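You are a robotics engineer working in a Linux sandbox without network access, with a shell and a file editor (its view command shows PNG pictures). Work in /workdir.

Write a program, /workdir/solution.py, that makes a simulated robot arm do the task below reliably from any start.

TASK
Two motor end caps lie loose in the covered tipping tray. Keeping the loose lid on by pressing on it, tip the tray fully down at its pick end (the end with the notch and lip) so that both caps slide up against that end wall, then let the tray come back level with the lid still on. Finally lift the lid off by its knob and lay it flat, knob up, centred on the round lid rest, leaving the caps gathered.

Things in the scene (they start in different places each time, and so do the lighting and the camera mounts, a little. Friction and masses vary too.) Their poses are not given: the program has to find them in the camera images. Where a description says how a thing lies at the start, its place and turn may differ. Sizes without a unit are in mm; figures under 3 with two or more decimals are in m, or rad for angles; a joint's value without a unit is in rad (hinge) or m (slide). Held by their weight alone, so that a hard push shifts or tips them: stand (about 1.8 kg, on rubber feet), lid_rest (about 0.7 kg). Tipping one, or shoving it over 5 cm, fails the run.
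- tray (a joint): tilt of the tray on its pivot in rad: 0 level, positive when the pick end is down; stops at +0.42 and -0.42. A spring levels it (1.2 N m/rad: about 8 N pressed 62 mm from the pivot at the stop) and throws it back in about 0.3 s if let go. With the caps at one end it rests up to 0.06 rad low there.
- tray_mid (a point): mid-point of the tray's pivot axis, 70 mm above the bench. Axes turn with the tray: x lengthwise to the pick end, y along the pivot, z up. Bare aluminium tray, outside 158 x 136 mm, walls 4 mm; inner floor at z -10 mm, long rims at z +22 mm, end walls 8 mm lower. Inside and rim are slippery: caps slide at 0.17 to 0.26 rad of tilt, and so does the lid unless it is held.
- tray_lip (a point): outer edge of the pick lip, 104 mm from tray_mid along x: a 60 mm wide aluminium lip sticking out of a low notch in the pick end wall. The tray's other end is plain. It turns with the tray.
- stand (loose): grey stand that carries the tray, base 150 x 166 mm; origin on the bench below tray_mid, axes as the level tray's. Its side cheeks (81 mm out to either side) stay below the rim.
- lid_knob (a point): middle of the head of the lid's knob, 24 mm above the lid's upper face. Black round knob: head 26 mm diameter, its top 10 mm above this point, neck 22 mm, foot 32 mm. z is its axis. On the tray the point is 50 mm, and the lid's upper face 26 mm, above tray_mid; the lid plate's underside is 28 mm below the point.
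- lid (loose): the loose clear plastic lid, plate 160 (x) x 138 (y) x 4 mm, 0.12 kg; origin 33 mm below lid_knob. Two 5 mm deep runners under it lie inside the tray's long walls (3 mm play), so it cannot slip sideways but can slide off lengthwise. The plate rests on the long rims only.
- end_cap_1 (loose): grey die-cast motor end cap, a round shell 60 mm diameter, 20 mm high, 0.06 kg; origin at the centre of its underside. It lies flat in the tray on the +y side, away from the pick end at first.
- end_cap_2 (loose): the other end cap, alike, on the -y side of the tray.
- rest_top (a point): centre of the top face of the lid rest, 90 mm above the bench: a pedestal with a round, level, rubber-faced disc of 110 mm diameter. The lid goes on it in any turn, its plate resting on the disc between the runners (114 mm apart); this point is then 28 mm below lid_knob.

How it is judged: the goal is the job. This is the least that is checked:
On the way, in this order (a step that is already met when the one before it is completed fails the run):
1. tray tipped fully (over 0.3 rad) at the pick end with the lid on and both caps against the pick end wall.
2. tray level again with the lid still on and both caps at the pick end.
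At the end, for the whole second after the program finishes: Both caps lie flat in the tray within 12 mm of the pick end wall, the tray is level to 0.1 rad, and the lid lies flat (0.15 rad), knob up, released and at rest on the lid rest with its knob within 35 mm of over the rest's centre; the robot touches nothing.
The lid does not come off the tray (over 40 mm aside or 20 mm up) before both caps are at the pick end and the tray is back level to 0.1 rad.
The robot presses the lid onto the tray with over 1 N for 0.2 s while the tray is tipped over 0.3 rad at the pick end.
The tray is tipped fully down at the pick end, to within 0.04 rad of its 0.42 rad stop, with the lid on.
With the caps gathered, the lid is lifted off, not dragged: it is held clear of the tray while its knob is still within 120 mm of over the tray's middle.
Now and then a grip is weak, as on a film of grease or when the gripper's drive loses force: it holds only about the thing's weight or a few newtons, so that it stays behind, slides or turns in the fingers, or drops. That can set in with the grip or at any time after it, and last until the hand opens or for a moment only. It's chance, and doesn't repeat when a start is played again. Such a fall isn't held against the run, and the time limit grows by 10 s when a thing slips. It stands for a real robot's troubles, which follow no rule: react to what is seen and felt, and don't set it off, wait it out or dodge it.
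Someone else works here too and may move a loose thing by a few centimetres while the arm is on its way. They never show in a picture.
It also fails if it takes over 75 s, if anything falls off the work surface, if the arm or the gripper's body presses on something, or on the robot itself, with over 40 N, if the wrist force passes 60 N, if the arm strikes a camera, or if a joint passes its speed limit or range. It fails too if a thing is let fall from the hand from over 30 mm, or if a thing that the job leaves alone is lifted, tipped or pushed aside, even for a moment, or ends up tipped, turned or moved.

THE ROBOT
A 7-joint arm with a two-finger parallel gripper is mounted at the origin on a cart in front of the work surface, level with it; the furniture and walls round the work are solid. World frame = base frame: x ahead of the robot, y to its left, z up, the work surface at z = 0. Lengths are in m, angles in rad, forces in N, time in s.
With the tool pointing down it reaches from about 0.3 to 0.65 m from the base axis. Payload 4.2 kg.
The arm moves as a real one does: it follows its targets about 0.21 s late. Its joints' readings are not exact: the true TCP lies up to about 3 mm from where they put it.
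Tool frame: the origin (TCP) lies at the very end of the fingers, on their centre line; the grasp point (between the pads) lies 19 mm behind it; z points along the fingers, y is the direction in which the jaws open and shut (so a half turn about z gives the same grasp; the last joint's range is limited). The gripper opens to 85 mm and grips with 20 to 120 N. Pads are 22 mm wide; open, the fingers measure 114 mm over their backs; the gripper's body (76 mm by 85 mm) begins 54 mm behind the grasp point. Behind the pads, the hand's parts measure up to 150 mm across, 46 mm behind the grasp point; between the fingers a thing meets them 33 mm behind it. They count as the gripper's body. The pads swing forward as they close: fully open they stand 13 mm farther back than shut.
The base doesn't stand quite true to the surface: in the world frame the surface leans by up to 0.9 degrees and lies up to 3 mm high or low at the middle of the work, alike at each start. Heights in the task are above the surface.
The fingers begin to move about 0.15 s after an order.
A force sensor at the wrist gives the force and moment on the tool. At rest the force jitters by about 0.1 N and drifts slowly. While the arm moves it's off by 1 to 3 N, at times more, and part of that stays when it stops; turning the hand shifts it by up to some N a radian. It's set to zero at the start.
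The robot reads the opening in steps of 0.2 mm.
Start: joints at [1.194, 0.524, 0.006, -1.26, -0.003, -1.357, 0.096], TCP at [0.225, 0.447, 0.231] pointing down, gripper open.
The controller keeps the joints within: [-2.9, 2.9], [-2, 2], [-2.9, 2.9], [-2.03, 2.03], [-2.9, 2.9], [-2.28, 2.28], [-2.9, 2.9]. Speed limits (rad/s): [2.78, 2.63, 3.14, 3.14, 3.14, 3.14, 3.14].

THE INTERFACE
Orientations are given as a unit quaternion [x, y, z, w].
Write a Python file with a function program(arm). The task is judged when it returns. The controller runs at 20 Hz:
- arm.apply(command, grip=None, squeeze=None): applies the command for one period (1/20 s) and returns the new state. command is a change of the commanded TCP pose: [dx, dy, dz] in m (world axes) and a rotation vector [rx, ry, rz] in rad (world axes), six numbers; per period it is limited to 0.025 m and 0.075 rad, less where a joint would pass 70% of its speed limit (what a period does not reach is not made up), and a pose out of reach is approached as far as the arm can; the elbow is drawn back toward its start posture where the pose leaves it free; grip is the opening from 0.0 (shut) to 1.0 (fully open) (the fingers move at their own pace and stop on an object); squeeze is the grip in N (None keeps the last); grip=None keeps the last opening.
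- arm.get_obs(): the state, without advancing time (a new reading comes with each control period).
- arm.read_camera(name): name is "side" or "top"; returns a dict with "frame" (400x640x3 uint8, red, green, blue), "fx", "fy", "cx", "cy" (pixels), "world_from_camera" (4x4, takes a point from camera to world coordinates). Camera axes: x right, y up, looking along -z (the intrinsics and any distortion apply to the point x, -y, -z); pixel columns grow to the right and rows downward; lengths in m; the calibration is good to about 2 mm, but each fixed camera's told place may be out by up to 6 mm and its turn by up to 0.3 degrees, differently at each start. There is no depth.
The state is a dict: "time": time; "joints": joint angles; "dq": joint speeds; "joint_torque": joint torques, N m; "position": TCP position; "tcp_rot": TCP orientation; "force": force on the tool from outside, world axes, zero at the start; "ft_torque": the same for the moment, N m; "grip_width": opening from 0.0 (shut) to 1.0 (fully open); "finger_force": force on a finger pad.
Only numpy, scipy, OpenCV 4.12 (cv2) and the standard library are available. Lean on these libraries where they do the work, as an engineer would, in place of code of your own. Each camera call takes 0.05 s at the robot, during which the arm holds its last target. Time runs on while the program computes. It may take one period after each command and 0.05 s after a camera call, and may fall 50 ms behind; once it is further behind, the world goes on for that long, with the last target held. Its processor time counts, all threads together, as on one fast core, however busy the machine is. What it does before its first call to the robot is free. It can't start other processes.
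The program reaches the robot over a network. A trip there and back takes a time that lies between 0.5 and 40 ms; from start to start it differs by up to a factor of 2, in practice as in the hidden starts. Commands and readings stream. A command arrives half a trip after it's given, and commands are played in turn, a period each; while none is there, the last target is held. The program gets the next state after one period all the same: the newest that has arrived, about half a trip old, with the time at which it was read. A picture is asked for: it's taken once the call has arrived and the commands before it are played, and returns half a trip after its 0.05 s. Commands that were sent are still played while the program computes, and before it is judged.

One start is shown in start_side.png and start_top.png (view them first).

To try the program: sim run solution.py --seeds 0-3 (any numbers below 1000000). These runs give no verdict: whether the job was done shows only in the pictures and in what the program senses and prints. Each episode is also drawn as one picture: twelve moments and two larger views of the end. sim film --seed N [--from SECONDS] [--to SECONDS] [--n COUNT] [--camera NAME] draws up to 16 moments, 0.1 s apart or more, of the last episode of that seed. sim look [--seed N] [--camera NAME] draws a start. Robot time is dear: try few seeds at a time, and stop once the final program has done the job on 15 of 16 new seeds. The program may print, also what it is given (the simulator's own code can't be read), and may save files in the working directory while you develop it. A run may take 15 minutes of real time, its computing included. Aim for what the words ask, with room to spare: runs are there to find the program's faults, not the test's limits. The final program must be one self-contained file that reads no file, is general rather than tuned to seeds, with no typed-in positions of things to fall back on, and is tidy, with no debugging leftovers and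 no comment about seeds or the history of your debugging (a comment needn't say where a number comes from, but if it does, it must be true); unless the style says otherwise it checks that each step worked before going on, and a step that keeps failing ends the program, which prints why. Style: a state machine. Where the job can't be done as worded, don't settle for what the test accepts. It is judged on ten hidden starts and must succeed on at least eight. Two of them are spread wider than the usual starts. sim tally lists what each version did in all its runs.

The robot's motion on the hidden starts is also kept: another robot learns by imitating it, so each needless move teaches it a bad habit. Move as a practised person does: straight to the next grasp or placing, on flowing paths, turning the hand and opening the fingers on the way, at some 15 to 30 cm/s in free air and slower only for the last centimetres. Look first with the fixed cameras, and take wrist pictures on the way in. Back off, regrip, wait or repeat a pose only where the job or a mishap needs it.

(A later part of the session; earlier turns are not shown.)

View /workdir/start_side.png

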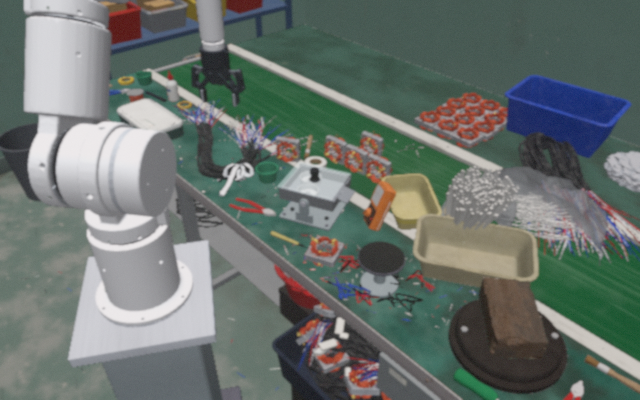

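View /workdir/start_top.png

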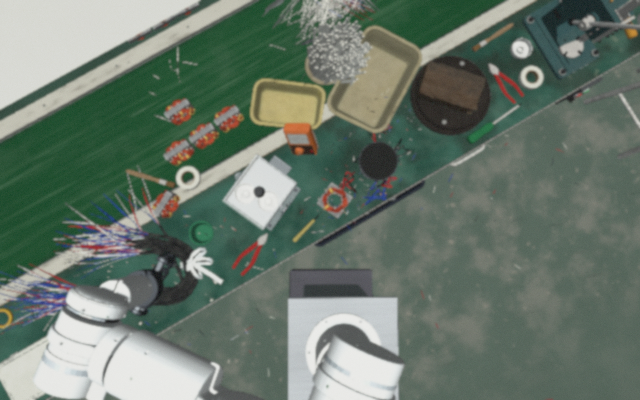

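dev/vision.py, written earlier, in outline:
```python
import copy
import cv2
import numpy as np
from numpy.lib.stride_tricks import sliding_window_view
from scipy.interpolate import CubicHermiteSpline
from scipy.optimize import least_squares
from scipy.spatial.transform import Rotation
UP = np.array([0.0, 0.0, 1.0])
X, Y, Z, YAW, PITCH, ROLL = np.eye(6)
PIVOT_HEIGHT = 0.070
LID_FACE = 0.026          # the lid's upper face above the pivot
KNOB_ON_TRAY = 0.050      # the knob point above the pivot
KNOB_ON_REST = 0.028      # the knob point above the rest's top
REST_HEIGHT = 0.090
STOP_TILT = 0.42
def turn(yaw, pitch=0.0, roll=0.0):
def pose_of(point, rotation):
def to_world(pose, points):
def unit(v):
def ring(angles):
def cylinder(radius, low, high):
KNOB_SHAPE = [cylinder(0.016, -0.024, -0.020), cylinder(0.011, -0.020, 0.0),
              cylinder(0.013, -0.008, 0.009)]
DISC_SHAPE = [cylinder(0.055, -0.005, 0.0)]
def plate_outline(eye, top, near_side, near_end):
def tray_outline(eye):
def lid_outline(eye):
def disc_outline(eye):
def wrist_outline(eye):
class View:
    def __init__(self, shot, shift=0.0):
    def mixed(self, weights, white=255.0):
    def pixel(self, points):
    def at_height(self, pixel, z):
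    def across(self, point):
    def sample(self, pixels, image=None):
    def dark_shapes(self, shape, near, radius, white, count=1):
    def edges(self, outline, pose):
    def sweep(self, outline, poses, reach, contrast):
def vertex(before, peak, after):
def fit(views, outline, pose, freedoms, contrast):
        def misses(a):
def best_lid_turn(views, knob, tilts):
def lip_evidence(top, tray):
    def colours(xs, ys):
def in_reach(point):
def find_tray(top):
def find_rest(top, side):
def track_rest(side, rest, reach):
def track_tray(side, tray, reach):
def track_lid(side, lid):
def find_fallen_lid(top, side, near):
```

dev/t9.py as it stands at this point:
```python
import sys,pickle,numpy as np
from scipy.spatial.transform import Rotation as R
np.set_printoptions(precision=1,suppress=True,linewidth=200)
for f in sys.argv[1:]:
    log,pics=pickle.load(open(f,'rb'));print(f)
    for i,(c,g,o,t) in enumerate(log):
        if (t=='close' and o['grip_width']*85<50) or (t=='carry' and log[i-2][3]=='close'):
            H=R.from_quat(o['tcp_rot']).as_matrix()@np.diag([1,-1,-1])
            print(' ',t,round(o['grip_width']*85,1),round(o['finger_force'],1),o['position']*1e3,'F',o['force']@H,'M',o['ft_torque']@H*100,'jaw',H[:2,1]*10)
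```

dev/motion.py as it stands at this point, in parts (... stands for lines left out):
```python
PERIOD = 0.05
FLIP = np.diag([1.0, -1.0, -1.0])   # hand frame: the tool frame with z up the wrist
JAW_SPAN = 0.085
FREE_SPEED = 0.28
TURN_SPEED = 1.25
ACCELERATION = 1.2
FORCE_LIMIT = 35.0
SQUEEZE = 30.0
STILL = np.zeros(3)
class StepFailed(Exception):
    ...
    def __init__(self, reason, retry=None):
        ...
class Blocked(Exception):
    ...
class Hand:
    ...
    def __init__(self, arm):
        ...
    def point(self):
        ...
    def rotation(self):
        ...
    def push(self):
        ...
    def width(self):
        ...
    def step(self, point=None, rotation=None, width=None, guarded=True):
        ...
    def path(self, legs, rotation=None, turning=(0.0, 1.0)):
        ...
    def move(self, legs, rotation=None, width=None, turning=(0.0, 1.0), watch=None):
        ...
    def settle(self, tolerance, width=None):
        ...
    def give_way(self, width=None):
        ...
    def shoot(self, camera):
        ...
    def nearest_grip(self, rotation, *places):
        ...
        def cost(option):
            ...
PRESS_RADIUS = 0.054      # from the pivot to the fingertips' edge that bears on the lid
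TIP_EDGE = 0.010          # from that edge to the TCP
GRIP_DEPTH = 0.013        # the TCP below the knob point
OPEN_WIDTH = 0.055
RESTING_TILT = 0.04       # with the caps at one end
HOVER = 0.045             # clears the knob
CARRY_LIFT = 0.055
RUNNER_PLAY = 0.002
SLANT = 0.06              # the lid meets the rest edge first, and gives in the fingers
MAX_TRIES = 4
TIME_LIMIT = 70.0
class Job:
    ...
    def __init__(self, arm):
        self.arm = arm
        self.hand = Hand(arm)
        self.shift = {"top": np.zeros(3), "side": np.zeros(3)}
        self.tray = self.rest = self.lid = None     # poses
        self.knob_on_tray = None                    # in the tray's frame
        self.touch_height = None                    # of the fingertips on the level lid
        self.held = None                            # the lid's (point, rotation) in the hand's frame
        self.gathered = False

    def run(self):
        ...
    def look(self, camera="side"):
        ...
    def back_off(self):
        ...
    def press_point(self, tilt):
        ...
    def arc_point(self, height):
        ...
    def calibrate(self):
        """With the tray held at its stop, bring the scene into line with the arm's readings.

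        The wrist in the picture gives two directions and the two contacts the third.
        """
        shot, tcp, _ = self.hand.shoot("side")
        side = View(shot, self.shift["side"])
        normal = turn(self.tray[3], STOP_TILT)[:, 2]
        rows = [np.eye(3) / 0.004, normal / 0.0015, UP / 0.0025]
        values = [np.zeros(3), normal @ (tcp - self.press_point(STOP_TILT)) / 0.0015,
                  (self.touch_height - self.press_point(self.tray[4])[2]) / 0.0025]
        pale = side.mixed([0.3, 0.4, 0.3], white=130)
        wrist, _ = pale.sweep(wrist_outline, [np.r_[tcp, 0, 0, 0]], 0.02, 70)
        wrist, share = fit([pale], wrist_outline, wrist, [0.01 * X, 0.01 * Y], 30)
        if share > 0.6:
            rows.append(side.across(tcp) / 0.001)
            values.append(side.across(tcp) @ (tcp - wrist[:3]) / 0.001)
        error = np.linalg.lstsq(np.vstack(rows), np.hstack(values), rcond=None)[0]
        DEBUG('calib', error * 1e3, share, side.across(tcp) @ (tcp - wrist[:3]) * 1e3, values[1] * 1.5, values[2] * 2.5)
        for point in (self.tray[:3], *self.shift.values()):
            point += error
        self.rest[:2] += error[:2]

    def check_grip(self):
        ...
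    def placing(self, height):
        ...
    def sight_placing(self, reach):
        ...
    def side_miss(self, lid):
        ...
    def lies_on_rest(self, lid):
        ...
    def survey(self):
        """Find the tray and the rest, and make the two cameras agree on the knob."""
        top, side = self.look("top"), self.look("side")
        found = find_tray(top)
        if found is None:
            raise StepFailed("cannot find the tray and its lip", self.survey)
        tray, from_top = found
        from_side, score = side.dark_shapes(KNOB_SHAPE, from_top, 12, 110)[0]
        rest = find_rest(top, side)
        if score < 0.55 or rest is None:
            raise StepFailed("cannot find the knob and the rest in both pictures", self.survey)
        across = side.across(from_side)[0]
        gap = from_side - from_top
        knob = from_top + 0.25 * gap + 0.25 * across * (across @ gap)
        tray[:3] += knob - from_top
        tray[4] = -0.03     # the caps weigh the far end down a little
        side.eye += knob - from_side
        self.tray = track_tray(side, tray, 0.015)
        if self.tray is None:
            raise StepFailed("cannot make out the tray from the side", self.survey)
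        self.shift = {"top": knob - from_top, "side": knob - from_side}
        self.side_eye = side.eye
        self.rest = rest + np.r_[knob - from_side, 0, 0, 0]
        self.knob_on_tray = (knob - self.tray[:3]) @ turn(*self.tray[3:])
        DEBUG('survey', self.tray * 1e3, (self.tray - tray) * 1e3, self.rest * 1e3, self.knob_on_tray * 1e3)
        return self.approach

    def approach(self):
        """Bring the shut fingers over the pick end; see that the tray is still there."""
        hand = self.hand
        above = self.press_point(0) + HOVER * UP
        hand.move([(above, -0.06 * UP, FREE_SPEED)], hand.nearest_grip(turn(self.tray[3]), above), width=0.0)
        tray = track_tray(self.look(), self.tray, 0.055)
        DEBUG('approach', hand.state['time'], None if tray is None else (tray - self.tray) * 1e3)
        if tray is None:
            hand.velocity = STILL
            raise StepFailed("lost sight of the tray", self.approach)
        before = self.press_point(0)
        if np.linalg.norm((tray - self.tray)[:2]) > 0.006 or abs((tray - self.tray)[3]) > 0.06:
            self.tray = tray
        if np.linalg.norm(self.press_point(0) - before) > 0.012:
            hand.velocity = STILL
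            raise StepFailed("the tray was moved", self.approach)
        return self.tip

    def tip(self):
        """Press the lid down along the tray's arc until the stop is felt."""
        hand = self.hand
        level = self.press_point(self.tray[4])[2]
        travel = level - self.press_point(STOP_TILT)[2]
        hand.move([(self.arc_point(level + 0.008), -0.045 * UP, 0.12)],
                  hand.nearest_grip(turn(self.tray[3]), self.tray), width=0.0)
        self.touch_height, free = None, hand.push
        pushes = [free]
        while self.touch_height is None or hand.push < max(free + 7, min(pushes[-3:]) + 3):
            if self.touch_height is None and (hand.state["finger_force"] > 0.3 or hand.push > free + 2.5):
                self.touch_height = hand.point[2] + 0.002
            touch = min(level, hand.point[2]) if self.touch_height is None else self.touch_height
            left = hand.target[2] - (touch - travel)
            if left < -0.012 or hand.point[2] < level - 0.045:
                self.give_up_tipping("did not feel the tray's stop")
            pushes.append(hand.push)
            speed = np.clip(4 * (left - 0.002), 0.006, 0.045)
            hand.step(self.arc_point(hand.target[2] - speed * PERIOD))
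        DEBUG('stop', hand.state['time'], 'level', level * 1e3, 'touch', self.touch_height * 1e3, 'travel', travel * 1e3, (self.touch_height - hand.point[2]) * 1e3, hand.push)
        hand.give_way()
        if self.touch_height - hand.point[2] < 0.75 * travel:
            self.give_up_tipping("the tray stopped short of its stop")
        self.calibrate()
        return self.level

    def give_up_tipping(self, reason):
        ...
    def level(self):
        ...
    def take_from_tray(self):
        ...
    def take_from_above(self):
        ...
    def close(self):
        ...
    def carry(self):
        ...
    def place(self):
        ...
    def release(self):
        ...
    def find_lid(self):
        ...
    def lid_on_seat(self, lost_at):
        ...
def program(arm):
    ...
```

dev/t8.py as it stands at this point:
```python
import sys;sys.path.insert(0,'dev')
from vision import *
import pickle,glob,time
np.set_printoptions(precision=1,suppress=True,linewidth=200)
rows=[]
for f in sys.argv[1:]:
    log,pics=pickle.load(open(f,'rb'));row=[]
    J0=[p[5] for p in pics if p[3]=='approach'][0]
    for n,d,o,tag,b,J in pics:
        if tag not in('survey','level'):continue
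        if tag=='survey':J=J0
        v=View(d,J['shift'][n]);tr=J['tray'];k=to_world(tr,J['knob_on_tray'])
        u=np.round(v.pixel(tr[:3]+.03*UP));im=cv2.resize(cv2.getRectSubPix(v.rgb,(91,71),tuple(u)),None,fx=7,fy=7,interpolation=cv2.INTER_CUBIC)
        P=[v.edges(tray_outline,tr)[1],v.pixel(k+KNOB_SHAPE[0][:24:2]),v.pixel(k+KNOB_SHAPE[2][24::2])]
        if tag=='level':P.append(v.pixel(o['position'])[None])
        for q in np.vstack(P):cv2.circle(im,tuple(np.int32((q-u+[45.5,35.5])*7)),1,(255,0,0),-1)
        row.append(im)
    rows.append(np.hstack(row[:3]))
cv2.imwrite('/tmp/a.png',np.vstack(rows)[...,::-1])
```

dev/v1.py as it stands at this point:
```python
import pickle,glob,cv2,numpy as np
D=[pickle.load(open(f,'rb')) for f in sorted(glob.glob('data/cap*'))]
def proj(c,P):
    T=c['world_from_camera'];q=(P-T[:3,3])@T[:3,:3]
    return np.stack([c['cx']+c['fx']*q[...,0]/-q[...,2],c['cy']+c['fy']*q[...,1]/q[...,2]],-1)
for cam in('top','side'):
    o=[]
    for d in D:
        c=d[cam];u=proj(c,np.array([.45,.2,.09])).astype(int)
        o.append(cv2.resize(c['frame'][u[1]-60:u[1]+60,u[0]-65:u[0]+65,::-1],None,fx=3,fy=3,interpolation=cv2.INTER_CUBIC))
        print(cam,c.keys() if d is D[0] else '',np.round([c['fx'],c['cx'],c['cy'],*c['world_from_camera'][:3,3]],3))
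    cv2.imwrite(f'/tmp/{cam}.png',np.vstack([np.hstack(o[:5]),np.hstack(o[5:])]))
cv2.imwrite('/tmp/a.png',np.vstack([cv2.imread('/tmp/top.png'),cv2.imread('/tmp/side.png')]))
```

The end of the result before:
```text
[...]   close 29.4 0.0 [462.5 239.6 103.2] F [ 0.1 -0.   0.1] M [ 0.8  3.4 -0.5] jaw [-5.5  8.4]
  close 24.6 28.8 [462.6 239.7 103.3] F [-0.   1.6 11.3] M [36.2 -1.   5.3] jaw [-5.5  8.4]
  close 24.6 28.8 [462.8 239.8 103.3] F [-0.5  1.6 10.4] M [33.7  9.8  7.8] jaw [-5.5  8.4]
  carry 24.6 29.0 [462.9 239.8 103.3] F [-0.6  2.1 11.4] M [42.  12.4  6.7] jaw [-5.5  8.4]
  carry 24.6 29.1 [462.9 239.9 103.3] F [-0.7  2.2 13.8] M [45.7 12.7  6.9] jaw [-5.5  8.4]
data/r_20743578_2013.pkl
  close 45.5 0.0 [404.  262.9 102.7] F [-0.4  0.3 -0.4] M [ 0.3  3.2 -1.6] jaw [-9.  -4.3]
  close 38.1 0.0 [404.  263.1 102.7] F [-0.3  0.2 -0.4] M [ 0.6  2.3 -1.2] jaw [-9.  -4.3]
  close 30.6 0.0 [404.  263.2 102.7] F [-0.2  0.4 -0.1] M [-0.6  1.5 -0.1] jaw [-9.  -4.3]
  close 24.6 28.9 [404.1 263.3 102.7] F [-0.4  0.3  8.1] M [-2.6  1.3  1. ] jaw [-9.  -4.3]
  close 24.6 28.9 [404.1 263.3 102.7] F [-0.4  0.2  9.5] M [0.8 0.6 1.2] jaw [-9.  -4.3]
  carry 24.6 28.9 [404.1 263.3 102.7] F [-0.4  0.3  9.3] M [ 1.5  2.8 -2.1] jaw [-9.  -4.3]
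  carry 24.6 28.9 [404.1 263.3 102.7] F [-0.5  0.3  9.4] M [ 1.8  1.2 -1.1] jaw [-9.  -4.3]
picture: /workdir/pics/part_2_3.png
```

```bash
cd /workdir; sim film --seed 3 --from 5.0 --to 6.3 --n 4 --camera top; python3 -c "
import cv2
print(cv2.imread('pics/part_2_3.png').shape)"
```

View /workdir/pics/part_2_3.png

```text
picture: /workdir/pics/part_3_3.png
(600, 1200, 3)
```

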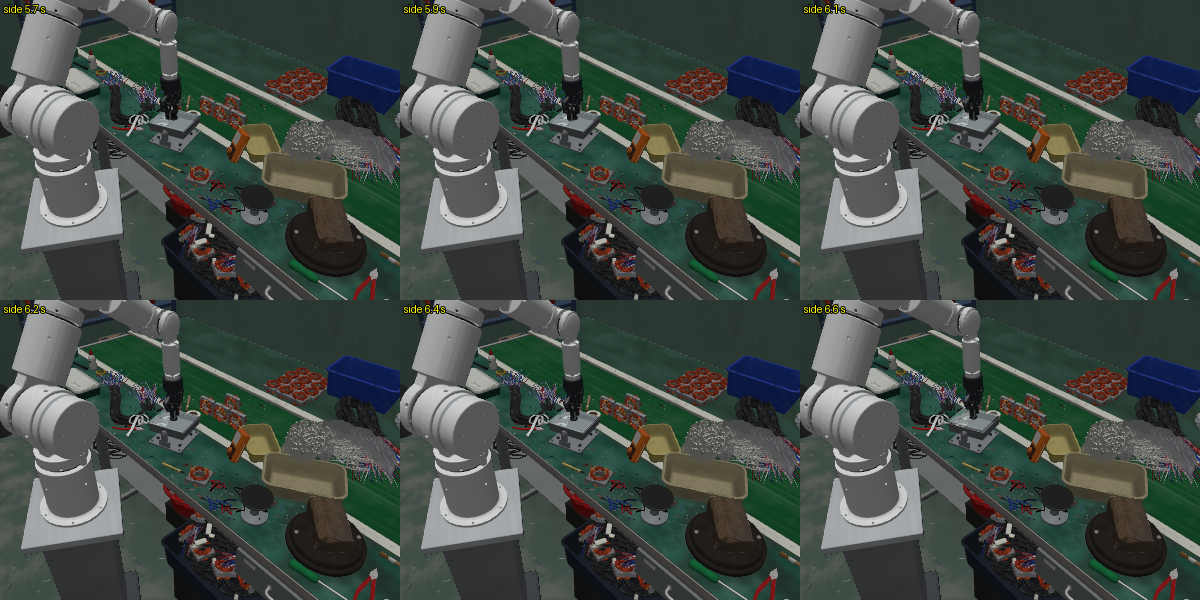

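```bash
cd /workdir; python3 - <<'E'
s=open('dev/motion.py').read()
def rep(a,b,new):
    global s
    i=s.index(a);j=s.index(b,i);s=s[:i]+new+s[j:]
rep("        tray[4] = -0.03","        self.shift = {\"top\": knob",'''        tray[4] = -RESTING_TILT / 2
        side.eye += knob - from_side
        self.tray, self.tray_from_side = tray, track_tray(side, tray, 0.015)
        if self.tray_from_side is None:
            raise StepFailed("cannot make out the tray from the side", self.survey)
''')
s=s.replace("(self.tray - tray) * 1e3, self.rest","(self.tray_from_side - tray) * 1e3, self.rest")
s=s.replace("self.tray = self.rest = self.lid = None     # poses\n","self.tray = self.rest = self.lid = None     # poses\n        self.tray_from_side = None                  # the side view's fit, to tell a move by\n        self.side_eye = None\n")
s=s.replace("(self.tray[:3], *self.shift.values())","(self.tray[:3], self.tray_from_side[:3], *self.shift.values())")
rep("        tray = track_tray(self.look()","        if np.linalg.norm(self.press_point(0) - before)",'''        seen = track_tray(self.look(), self.tray_from_side, 0.055)
        DEBUG('approach', hand.state['time'], None if seen is None else (seen - self.tray_from_side) * 1e3)
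        if seen is None:
            hand.velocity = STILL
            raise StepFailed("lost sight of the tray", self.approach)
        before, moved = self.press_point(0), seen - self.tray_from_side
        if np.linalg.norm(moved[:2]) > 0.008 or abs(moved[3]) > 0.08:
            self.tray, self.tray_from_side = self.tray + moved, seen
''')
rep("        pushes = [free]","            if self.touch_height is None and",'''        pushes = [free]
        while True:
''')
s=s.replace('''            if left < -0.012 or''','''            # The hinge's damping also pushes back while the tray turns fast, early on.
            late = touch - hand.point[2] > 0.72 * travel
            if hand.push > (max(free + 7, min(pushes[-3:]) + 3) if late else free + 18):
                break
            if left < -0.012 or''')
s=s.replace('''        if self.touch_height - hand.point[2] < 0.75 * travel:
''','''        if not late:
''')
s=s.replace("0.006, 0.045)","0.006, 0.04)").replace("-0.045 * UP, 0.12","-0.04 * UP, 0.12")
open('dev/motion.py','w').write(s)
E
cat > dev/hook_pic.py <<'E'

_c=Job.close
def close(self):
    for _ in range(8): self.hand.step()
    self.look();self.look('top')
    return _c(self)
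Job.close=close
E
cat dev/vision.py dev/motion.py dev/rec.py dev/hook_pic.py > dev/x.py; sim run dev/x.py --seeds 3,5,6,8 | grep -v drawn
```

```text
seed 3: ran (13.04 s)
  peaks (forces smoothed over 0.04 s; joint_speed as a share of its limit): {'wrist_N': 32.94, 'joint_speed': 0.46}; upsets: ['lid_rest was moved 25 mm at 8.2 s']
  printed:
    survey [ 393.3  300.5   70.  2433.3  -20.     0. ] [ 1.2  1.1 -0.  36.2  0.   0. ] [ 571.1 -171.9   90.     0.     0.     0. ] [ 1.5  1.2 50. ]
    approach 1.8 [-0.4  0.1  0.  -2.1  0.   0. ]
    stop 3.85 level 97.07 touch 94.55 travel 25.35 24.95 10.85
    calib [-3.6 -4.  -3. ] 1.0 [-3.2 -5.5] -2.01 -2.53
    level 5.09 [ 1.   0.7  0.   0.  50.1  0. ] 0.09 0.8 [-2.5  2.  -0. ] 0.79 0.0
    close 6.72 24.63 28.22 [ 3.1  6.5 20.4]
    sight 9.1 [-12.8  18.5] [-0.2  7.2  0.  -5.9 43.3  0. ]
    sight 9.72 [-1.  -0.5] [ 0.2  5.7 -0.   5.1 -5.2  0. ]
    contact 10.82 [0.3 0.1 4.1] 109.15 [-1.8 -1.5 -1.5 -1.5 -1.3 -1.  -0.2  1.9]
    final 11.73 [-0.2  0.4  0.   0.   0.   0. ]
    final (array([   2. ,    1.8,   28. , 1144.9,   28.1,    0. ]), np.float64(1.1082237210667647))
    Done: the tray was tipped to its stop and the lid lies on its rest.
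    /workdir/data/r_20873758_2227.pkl
seed 5: ran (14.07 s)
  peaks (forces smoothed over 0.04 s; joint_speed as a share of its limit): {'wrist_N': 31.06, 'joint_speed': 0.35}
  printed:
    survey [ 475.8  282.8   70.  4953.1  -20.     0. ] [ 0.4  0.9 -0.  15.4  0.   0. ] [559.4 -24.7  90.    0.    0.    0. ] [ 0.2 -0.2 50. ]
    approach 2.05 [-3.8 14.6  0.  -6.3  0.   0. ]
    approach: the tray was moved; going on with approach
    approach 2.32 [  4.4 -16.3   0.   -2.8   0.    0. ]
    approach: the tray was moved; going on with approach
    approach 2.58 [ 0.2  0.2  0.  -1.8  0.   0. ]
    stop 5.28 level 97.07 touch 98.48 travel 25.35 28.18 12.04
    calib [-1.  -8.9 -4.2] 0.88 [ 1.2 -9.7] -1.04 1.41
    level 6.53 [ -0.5  -2.6   0.    0.  -13.4   0. ] 0.03 0.57 [-8.3 16.7  0. ] 0.36 0.0
    close 8.06 23.39 28.61 [-0.2  0.   3.1]
    sight 9.68 [-1.1 -4.1] [ 3.9  3.5  0.   3.9 -0.7  0. ]
    sight 10.24 [-0.2 -0.7] [3.  3.3 0.  8.  9.8 0. ]
    contact 11.79 [0.2 0.1 0.4] 105.42 [-1.  -0.7 -0.6 -0.3  0.2  0.6  0.4 10.1]
    final 12.77 [0.1 0.6 0.  0.  0.  0. ]
    final (array([   0.9,    0.7,   28. , 1220.1,   11.6,    0. ]), np.float64(0.628379932857736))
    Done: the tray was tipped to its stop and the lid lies on its rest.
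    /workdir/data/r_20876036_2229.pkl
seed 6: ran (18.78 s)
  peaks (forces smoothed over 0.04 s; joint_speed as a share of its limit): {'wrist_N': 34.56, 'joint_speed': 0.47}
  printed:
    survey [ 455.7  236.1   70.  5506.9  -20.     0. ] [ -1.5   0.3  -0.  -23.2   0.    0. ] [ 515.8 -114.9   90.     0.     0.     0. ] [ 2.1 -1.2 50. ]
    approach 2.19 [-0.  -0.2  0.   2.2  0.   0. ]
    stop 4.64 level 97.07 touch 94.68 travel 25.35 26.97 11.07
    calib [-3.7 -6.5 -4.7] 0.94 [-1.9 -8.8] -3.59 -2.4
    level 5.88 [-5.4  0.6  0.   0.  12.   0. ] 0.05 0.66 [-5.2 -3.3  0. ] 0.85 0.0
    close: the hand ran into something; going on with find_lid
    seat [-6.7 -3.8  0. ] 0.81 0.79 [ -0.3   4.8   0.  -16.3   0.    0. ]
    found 8.38 [ 447.5  222.1  115.2 5490.6   40.     0. ]
    close: the hand ran into something; going on with find_lid
    seat [-8.9 -2.9  0. ] 0.81 0.75 [ -0.3   3.3   0.  -15.2   0.    0. ]
    found 10.99 [ 445.3  223.   115.2 5491.7   40.     0. ]
    close 12.78 24.63 27.79 [ 5.4  3.4 28.7]
    sight 14.64 [-1.8 -4.3] [-0.9 -4.5  0.   4.1 -9.9  0. ]
    sight 15.16 [-0.7 -0.9] [-1.1 -4.  -0.  -0.1  1.6  0. ]
    contact 16.56 [ 0.1 -0.   1.5] 106.56 [-1.1 -1.3 -1.5 -0.8 -0.6  0.1  0.6  1.6]
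    final 17.48 [0.1 0.7 0.  0.  0.  0. ]
    final (array([   1.4,   -0.8,   28. , 1216.5,   12.8,    0. ]), np.float64(1.5733293204311247))
    Done: the tray was tipped to its stop and the lid lies on its rest.
    /workdir/data/r_20886177_2236.pkl
seed 8: ran (12.92 s)
  peaks (forces smoothed over 0.04 s; joint_speed as a share of its limit): {'wrist_N': 22.37, 'joint_speed': 0.4}; upsets: ['lid_rest was moved 16 mm at 8.9 s']
  printed:
    survey [ 433.7  288.3   70.  1796.5  -20.     0. ] [ 0.5 -1.  -0.   1.8  0.   0. ] [ 530.4 -154.3   90.     0.     0.     0. ] [ 1.  0. 50.]
    approach 1.43 [-0.1 -0.1  0.  -0.7  0.   0. ]
    stop 3.92 level 97.07 touch 95.39 travel 25.35 26.61 12.67
    calib [-1.9 -5.2 -2.5] 0.91 [-1.1 -6.1] -2.59 -1.68
    level 5.19 [-0.9 -1.8  0.   0.  29.2  0. ] 0.07 0.82 [-2.8  3.6  0. ] 0.73 0.0
    close 6.96 22.89 28.16 [ 2.   1.  15.5]
    sight 9.14 [ 7.6 10.3] [  5.7  11.    0.  -13.8 -51.5   0. ]
    sight 9.68 [-0.4 -1.3] [ 5.   8.7 -0.   9.4  5.2  0. ]
    contact 10.62 [-0.4 -1.3  6.7] 111.76 [ 0.5 -0.3 -0.   0.  -0.   0.2  0.4  1.4]
    final 11.6 [0.4 0.5 0.  0.  0.  0. ]
    final (array([  -0.5,   -1.7,   28. , 1182.6,   15.9,    0. ]), np.float64(0.16681019863065905))
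    Done: the tray was tipped to its stop and the lid lies on its rest.
    /workdir/data/r_20879934_2237.pkl
4 run
```

```bash
cd /workdir; cat > dev/t10.py <<'E'
import sys;sys.path.insert(0,'dev')
from vision import *
import pickle,glob,time
rows=[]
for f in sys.argv[1:]:
    log,pics=pickle.load(open(f,'rb'));row=[]
    for tg in('approach','level','close'):
        n,d,o,tag,b,J=[p for p in pics if p[3]==tg][0]
        v=View(d,J['shift'][n]);tr=J['tray'];k=to_world(tr,J['knob_on_tray']) if tg!='close' else J['lid'][:3]
        u=np.round(v.pixel(tr[:3]+.05*UP));im=cv2.resize(cv2.getRectSubPix(v.rgb,(91,71),tuple(u)),None,fx=7,fy=7,interpolation=cv2.INTER_CUBIC)
        im=(255*(im/255)**.7).astype(np.uint8)
        R=Rotation.from_quat(o['tcp_rot']).as_matrix()@np.diag([1,-1,-1]);wd=o['grip_width']*.0425
        tips=np.array([[x,s*(wd+y),.005*(wd>.02)] for x in(-.011,.011) for s in(-1,1) for y in(0,.007)])
        P=[v.edges(tray_outline,tr)[1],v.pixel(k+KNOB_SHAPE[0][:24:2]),v.pixel(k+KNOB_SHAPE[2][24::2])]
        for q in np.vstack(P):cv2.circle(im,tuple(np.int32((q-u+[45.5,35.5])*7)),1,(255,0,0),-1)
        for q in v.pixel(o['position']+tips@R.T):cv2.circle(im,tuple(np.int32((q-u+[45.5,35.5])*7)),2,(255,255,0),-1)
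        row.append(im)
    rows.append(np.hstack(row[:3]))
cv2.imwrite('/tmp/a.png',np.vstack(rows)[...,::-1])
E
python3 dev/t10.py data/r_2087*  data/r_2088*; python3 dev/t9.py data/r_2087*  data/r_2088*
```

View /tmp/a.png

```text
data/r_20873758_2227.pkl
  close 44.3 1.3 [388.5 293.2 104.5] F [-0.1 -3.1  2.5] M [-57.9   1.8  -4.6] jaw [-6.5 -7.6]
  close 37.1 11.8 [390.2 294.7 104.7] F [  1.  -24.4  24.8] M [-479.9  -38.9  -18.9] jaw [-6.5 -7.6]
  close 29.6 12.2 [390.9 295.3 104.7] F [  0.2 -26.3  21. ] M [-484.7  -20.   -22.2] jaw [-6.5 -7.6]
  close 24.6 28.0 [390.8 294.8 104.7] F [ 1.3 -2.2 25.8] M [-54.9 -41.7  -2.8] jaw [-6.5 -7.6]
  close 24.6 28.2 [391.1 294.4 104.8] F [ 1.  -7.2 20.4] M [-141.8  -38.9   -6.1] jaw [-6.5 -7.6]
  carry 24.6 28.4 [391.3 294.1 104.8] F [  1.1 -10.2  17. ] M [-197.5  -40.6   -9.4] jaw [-6.5 -7.6]
  carry 24.6 28.5 [391.4 293.9 104.9] F [  1.4 -11.2  15.1] M [-223.9  -41.    -7.3] jaw [-6.5 -7.6]
data/r_20876036_2229.pkl
  close 44.3 0.0 [475.8 270.8 103.3] F [-0.3  0.  -0.4] M [-0.2  3.3  0.1] jaw [-9.7 -2.3]
  close 36.8 0.0 [475.8 270.8 103.3] F [-0.4  0.  -0.3] M [-0.8  4.5  2.8] jaw [-9.7 -2.3]
  close 29.4 0.0 [475.8 270.8 103.3] F [-0.2  0.2 -0.3] M [1.  3.8 1.6] jaw [-9.7 -2.3]
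  close 23.4 28.7 [475.9 270.9 103.4] F [ 0.7 -1.1  5.6] M [-13.5 -12.4   3.6] jaw [-9.7 -2.3]
  close 23.4 28.6 [476.  271.  103.5] F [0.2 0.2 3.1] M [ 4.9 -4.6  4.5] jaw [-9.7 -2.3]
  carry 23.4 28.6 [476.  271.  103.5] F [0.  0.4 3.1] M [ 7.1 -6.2  4.4] jaw [-9.7 -2.3]
  carry 23.4 28.6 [476.  271.  103.5] F [0.1 0.5 3.1] M [ 5.  -6.2  4.1] jaw [-9.7 -2.3]
data/r_20879934_2237.pkl
  close 46.8 0.0 [429.  281.8 105.1] F [-0.1 -0.7 -0.2] M [-0.8 -4.2  0.7] jaw [-9.7 -2.2]
  close 39.3 0.0 [429.  281.7 105.1] F [ 0.1 -0.8 -0.1] M [-0.9 -4.5  1.2] jaw [-9.7 -2.2]
  close 31.9 0.0 [429.1 281.5 105.2] F [-0.1 -0.4 -0.3] M [-1.4 -4.3 -0.6] jaw [-9.7 -2.2]
  close 24.6 9.8 [430.4 282.1 105.4] F [ -0.8 -21.3  13.1] M [-382.7   -6.   -17.6] jaw [-9.7 -2.2]
  close 22.9 28.1 [430.6 281.9 105.4] F [-0.1 -0.7 14.8] M [ -7.4 -19.6   0.3] jaw [-9.8 -2.2]
  close 22.9 28.2 [430.5 282.  105.3] F [-0.1 -2.3 15.5] M [-33.3 -14.2  -0.6] jaw [-9.8 -2.2]
  carry 22.9 28.2 [430.4 282.  105.3] F [ 0.4 -2.9 15.8] M [-45.7 -21.9  -0. ] jaw [-9.8 -2.2]
  carry 22.9 28.1 [430.4 282.  105.3] F [ 0.5 -2.7 15. ] M [-43.8 -22.6  -0.3] jaw [-9.8 -2.2]
data/r_20886177_2236.pkl
  close 44.3 0.0 [447.9 227.9 103.1] F [0.6 0.4 0.3] M [-1.1  3.2  0.9] jaw [-7.  -7.1]
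  close 36.8 0.0 [447.9 227.9 103.2] F [0.4 0.4 0.4] M [ 0.2  2.2 -3.2] jaw [-7.  -7.1]
  close 29.6 9.2 [449.2 228.9 103.3] F [  0.3 -19.7  18.3] M [-362.8   -1.4   -5.2] jaw [-7.  -7.1]
  close 24.6 27.3 [449.9 229.5 103.4] F [  0.4 -11.9  36.1] M [-256.3  -10.    -2.5] jaw [-7.  -7.1]
  close 44.3 0.0 [447.1 222.6 102.5] F [ 0.3  0.5 -0.2] M [-2.1  3.1 -1.1] jaw [-7.1 -7. ]
  close 37.1 9.8 [447.6 223.  102.5] F [  0.3 -21.4  13.5] M [-388.4   -3.    -8.4] jaw [-7.1 -7. ]
  close 29.6 12.2 [449.3 224.2 102.5] F [  0.4 -25.7  25.4] M [-481.3   -2.9  -10.1] jaw [-7.1 -7. ]
  close 44.3 0.0 [445.1 223.9 103.1] F [0.2 0.6 0.4] M [ 0.1  2.4 -1.3] jaw [-7.1 -7. ]
  close 36.8 0.1 [445.1 224.  103.1] F [-0.1 -0.5  1.3] M [-10.    4.3  -2.2] jaw [-7.1 -7. ]
  close 29.6 10.2 [445.6 224.4 103.1] F [  0.2 -21.6  13.5] M [-394.3   -4.    -8.7] jaw [-7.1 -7. ]
  close 24.6 27.8 [446.8 225.  103. ] F [ 0.2 -6.1 28.5] M [-140.    -8.    -3.8] jaw [-7.1 -7. ]
  close 24.6 27.8 [446.8 225.  103. ] F [-0.3 -6.4 28.7] M [-140.5   -4.1   -2.3] jaw [-7.1 -7. ]
  carry 24.6 27.8 [446.8 225.  103. ] F [-0.1 -6.4 28.8] M [-139.    -4.9   -1.9] jaw [-7.1 -7. ]
  carry 24.6 27.8 [446.8 225.  103. ] F [-0.1 -6.4 28.7] M [-140.    -6.7   -3.1] jaw [-7.1 -7. ]
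```

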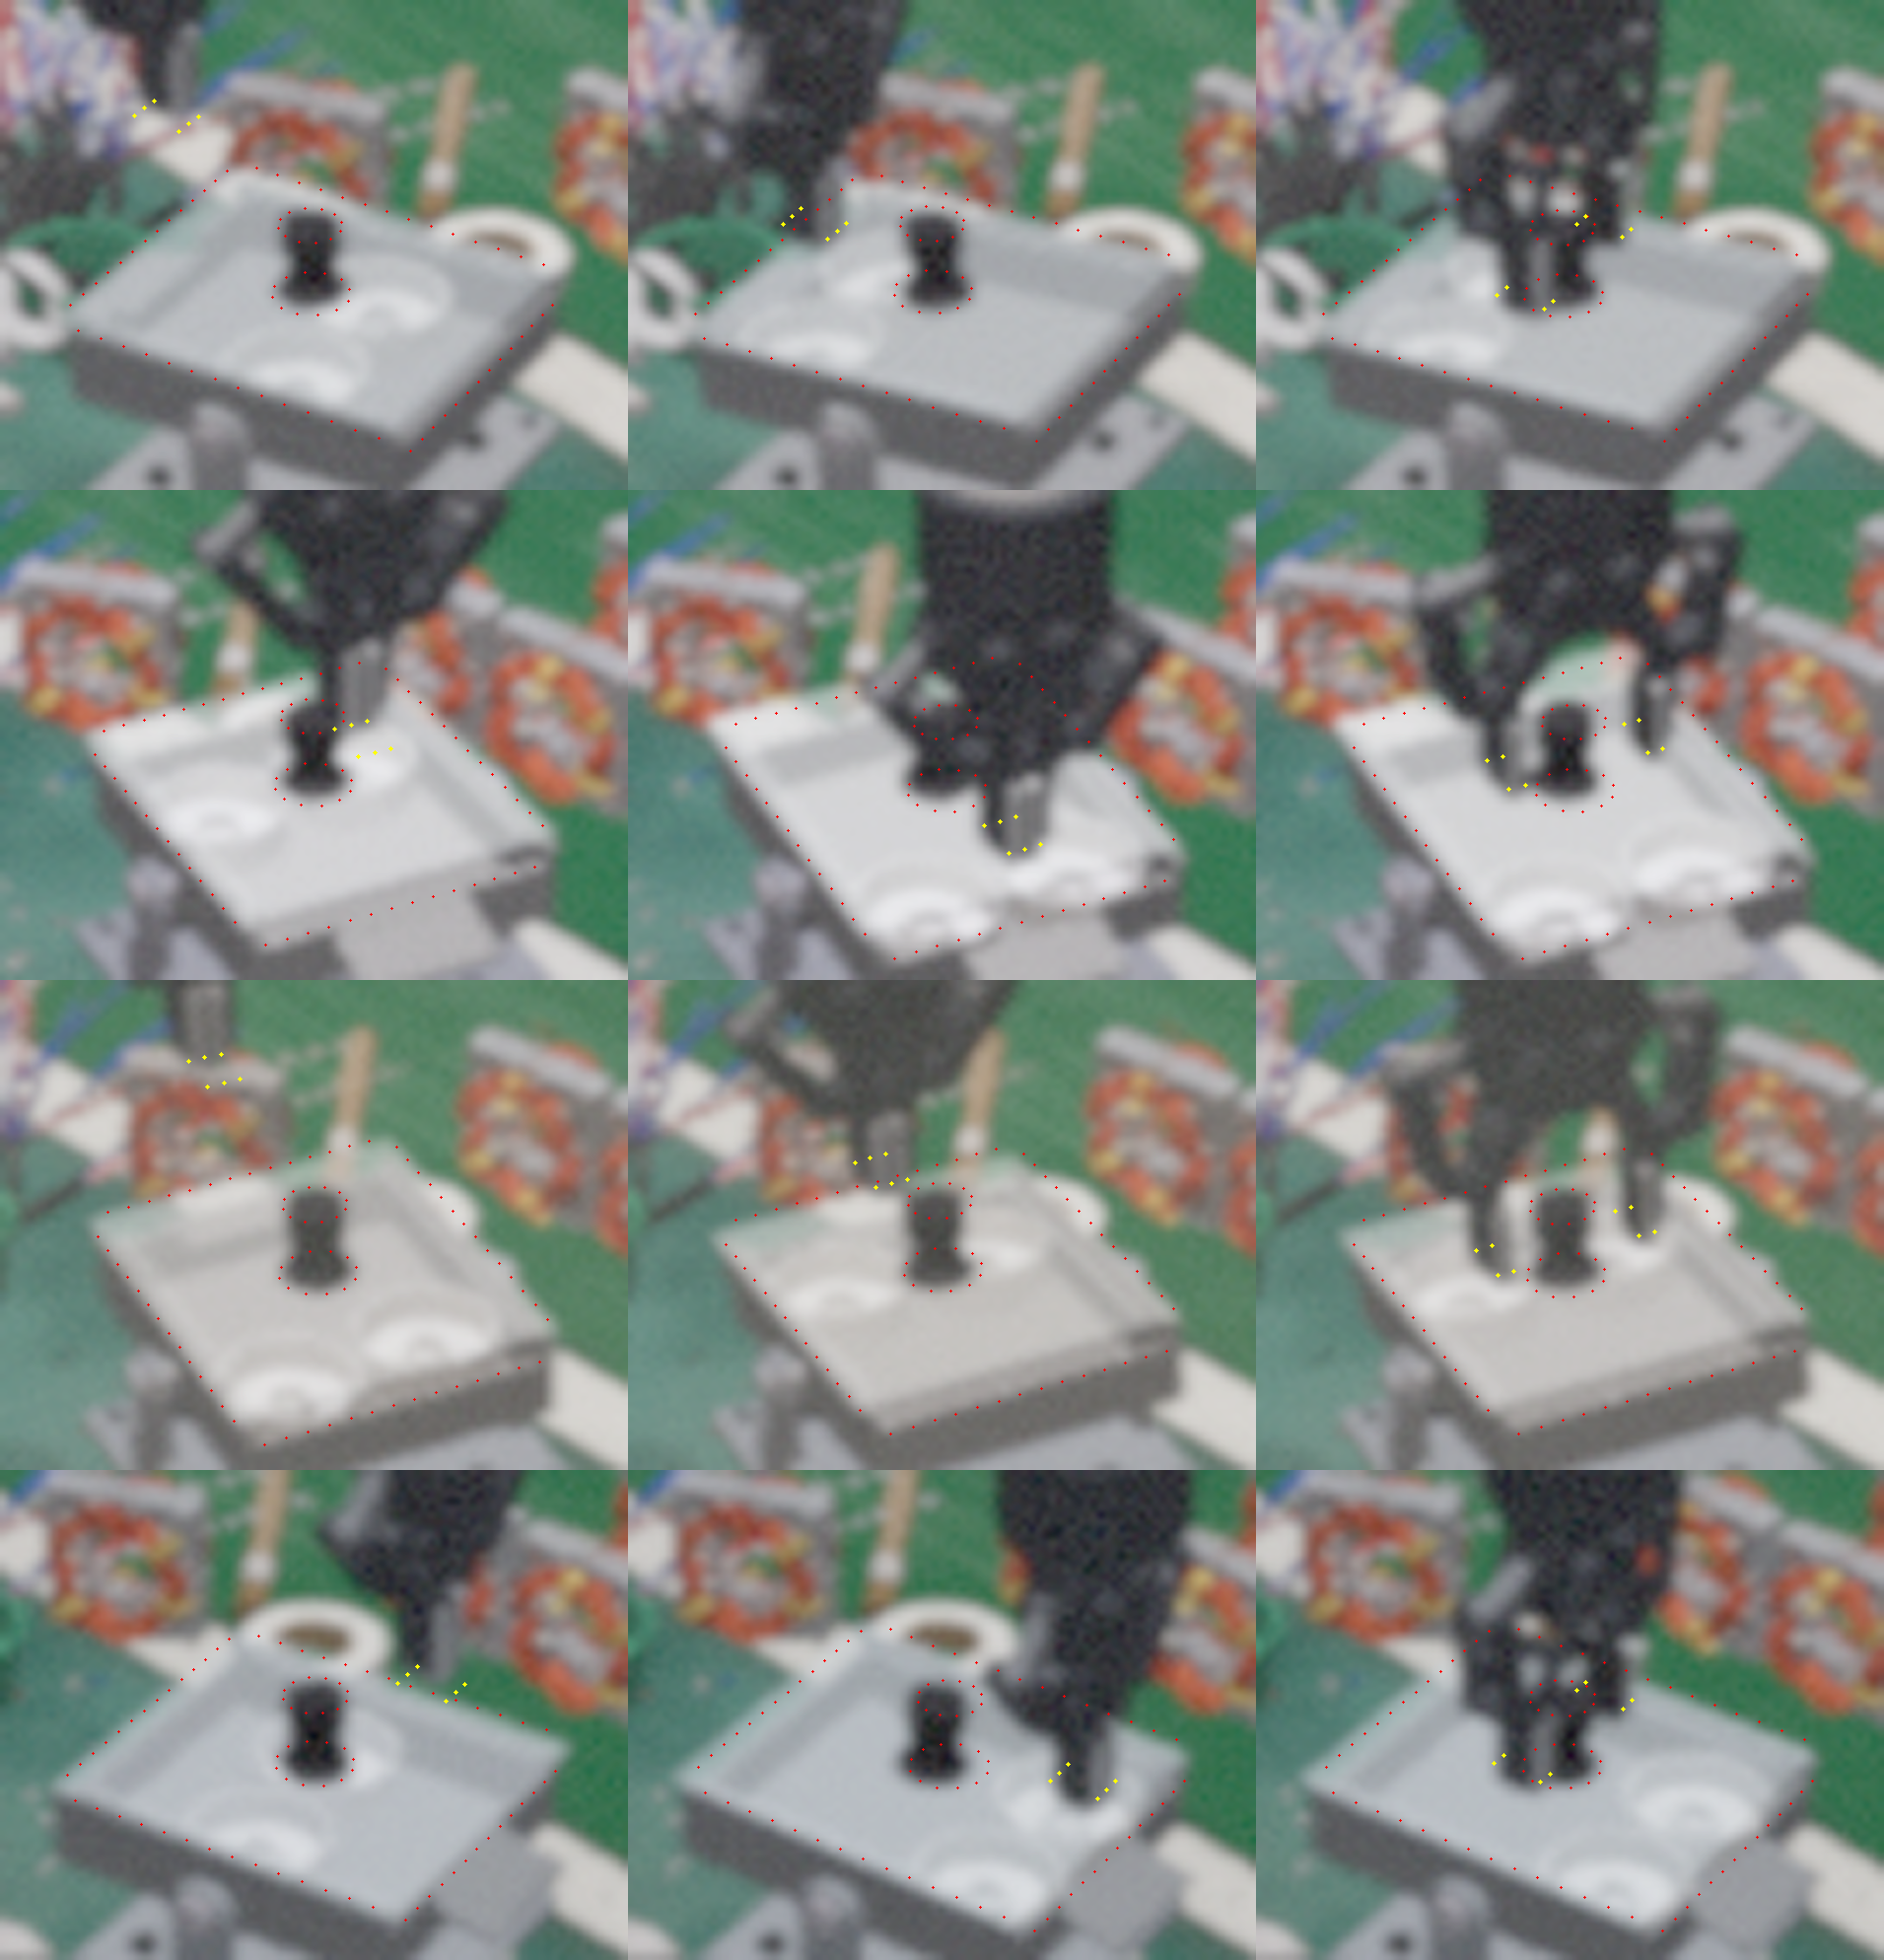

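```bash
cd /workdir; cat > dev/t11.py <<'E'
import sys;sys.path.insert(0,'dev')
from vision import *
import pickle,glob,time
np.set_printoptions(precision=1,suppress=True,linewidth=220)
S=[];acc=[]
for f in sorted(glob.glob('data/r_*')):
    log,pics=pickle.load(open(f,'rb'))
    for n,d,o,tag,b,J in pics:
        if tag=='release':
            v=View(d,J['shift'][n]);l=track_lid(v,np.r_[J['rest'][:3]+.028*UP,1.17,0,0]);S.append(('rest',v,l[:3]))
for f in sorted(glob.glob('data/cap*')):
    d=pickle.load(open(f,'rb'));t,v=View(d['top']),View(d['side']);tr,k=find_tray(t)
    p,_=v.sweep(tray_outline,[tr-.02*PITCH],.03,40);p,q=fit([v],tray_outline,p,[.01*X,.01*Y,.03*PITCH],30);S.append(('tray',v,to_world(p,.05*UP)))
    u=v.pixel(S[-1][2]);kk,_=v.dark_shapes(KNOB_SHAPE,S[-1][2],5,110)[0]
    A=v.across(kk);g=kk+np.arange(-30,30,.1)[None,:,None]*1e-3*A[0]+np.arange(30,-45,-.1)[:,None,None]*1e-3*A[1]
    acc.append(v.sample(v.pixel(g)))
m=np.mean(acc,0);im=cv2.cvtColor(m.astype(np.uint8),cv2.COLOR_GRAY2BGR)
for q in np.vstack(KNOB_SHAPE)@A.T:cv2.circle(im,(int(300+q[0]*1e4),int(300-q[1]*1e4)),2,(0,0,255),-1)
cv2.imwrite('/tmp/a.png',im)
print(m[::15,300].round())
for name,fn in(('110',lambda g:np.minimum(g,110)),('lin130',lambda g:np.minimum(g,130)**2.2/100),('lin150',lambda g:np.minimum(g,150)**2.2/100),('clip80-130',lambda g:np.clip(g,80,130)),('clip90-140',lambda g:np.clip(g,90,140))):
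    r={'rest':[],'tray':[]}
    for kind,v,p in S:
        w=copy.copy(v);w.grey=fn(v.grey).astype(np.float32);k,s=w.dark_shapes(KNOB_SHAPE,p,5,1e9)[0];r[kind].append([*(v.across(p)@(k-p)*1e3),s*100])
    print(name,*[(k,np.mean(x,0),np.std(x,0)) for k,x in r.items()])
E
python3 dev/t11.py
```

View /tmp/a.png

```text
[113. 120. 127. 136. 145. 154. 159. 162. 158. 150. 132. 110.  87.  67.  56.  50.  48.  47.  44.  41.  38.  35.  33.  32.  31.  31.  31.  31.  31.  31.  33.  35.  38.  42.  48.  57.  75.  99. 127. 150. 167. 177. 182.
 185. 187. 187. 187. 187. 187. 188.]
110 ('rest', array([ 0.1, -1.3, 90.5]), array([0.2, 0.2, 2.4])) ('tray', array([ 0.3, -1.4, 79.3]), array([2.2, 2.3, 2.6]))
lin130 ('rest', array([ 0.1, -1.4, 97.2]), array([0.2, 0.3, 1.6])) ('tray', array([ 0.2, -1.7, 83.9]), array([2.2, 2.4, 4.7]))
lin150 ('rest', array([ 0.1, -1.5, 98.4]), array([0.2, 0.3, 0.4])) ('tray', array([ 0.2, -1.8, 86.2]), array([2.2, 2.3, 5.6]))
clip80-130 ('rest', array([ 0.1, -1.4, 97.5]), array([0.2, 0.3, 1.3])) ('tray', array([ 0.2, -2.1, 83.1]), array([2.2, 2.4, 6.5]))
clip90-140 ('rest', array([ 0.1, -1.5, 97.5]), array([0.2, 0.3, 0.9])) ('tray', array([ 0.2, -2.1, 84.1]), array([2.2, 2.4, 7.1]))
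```

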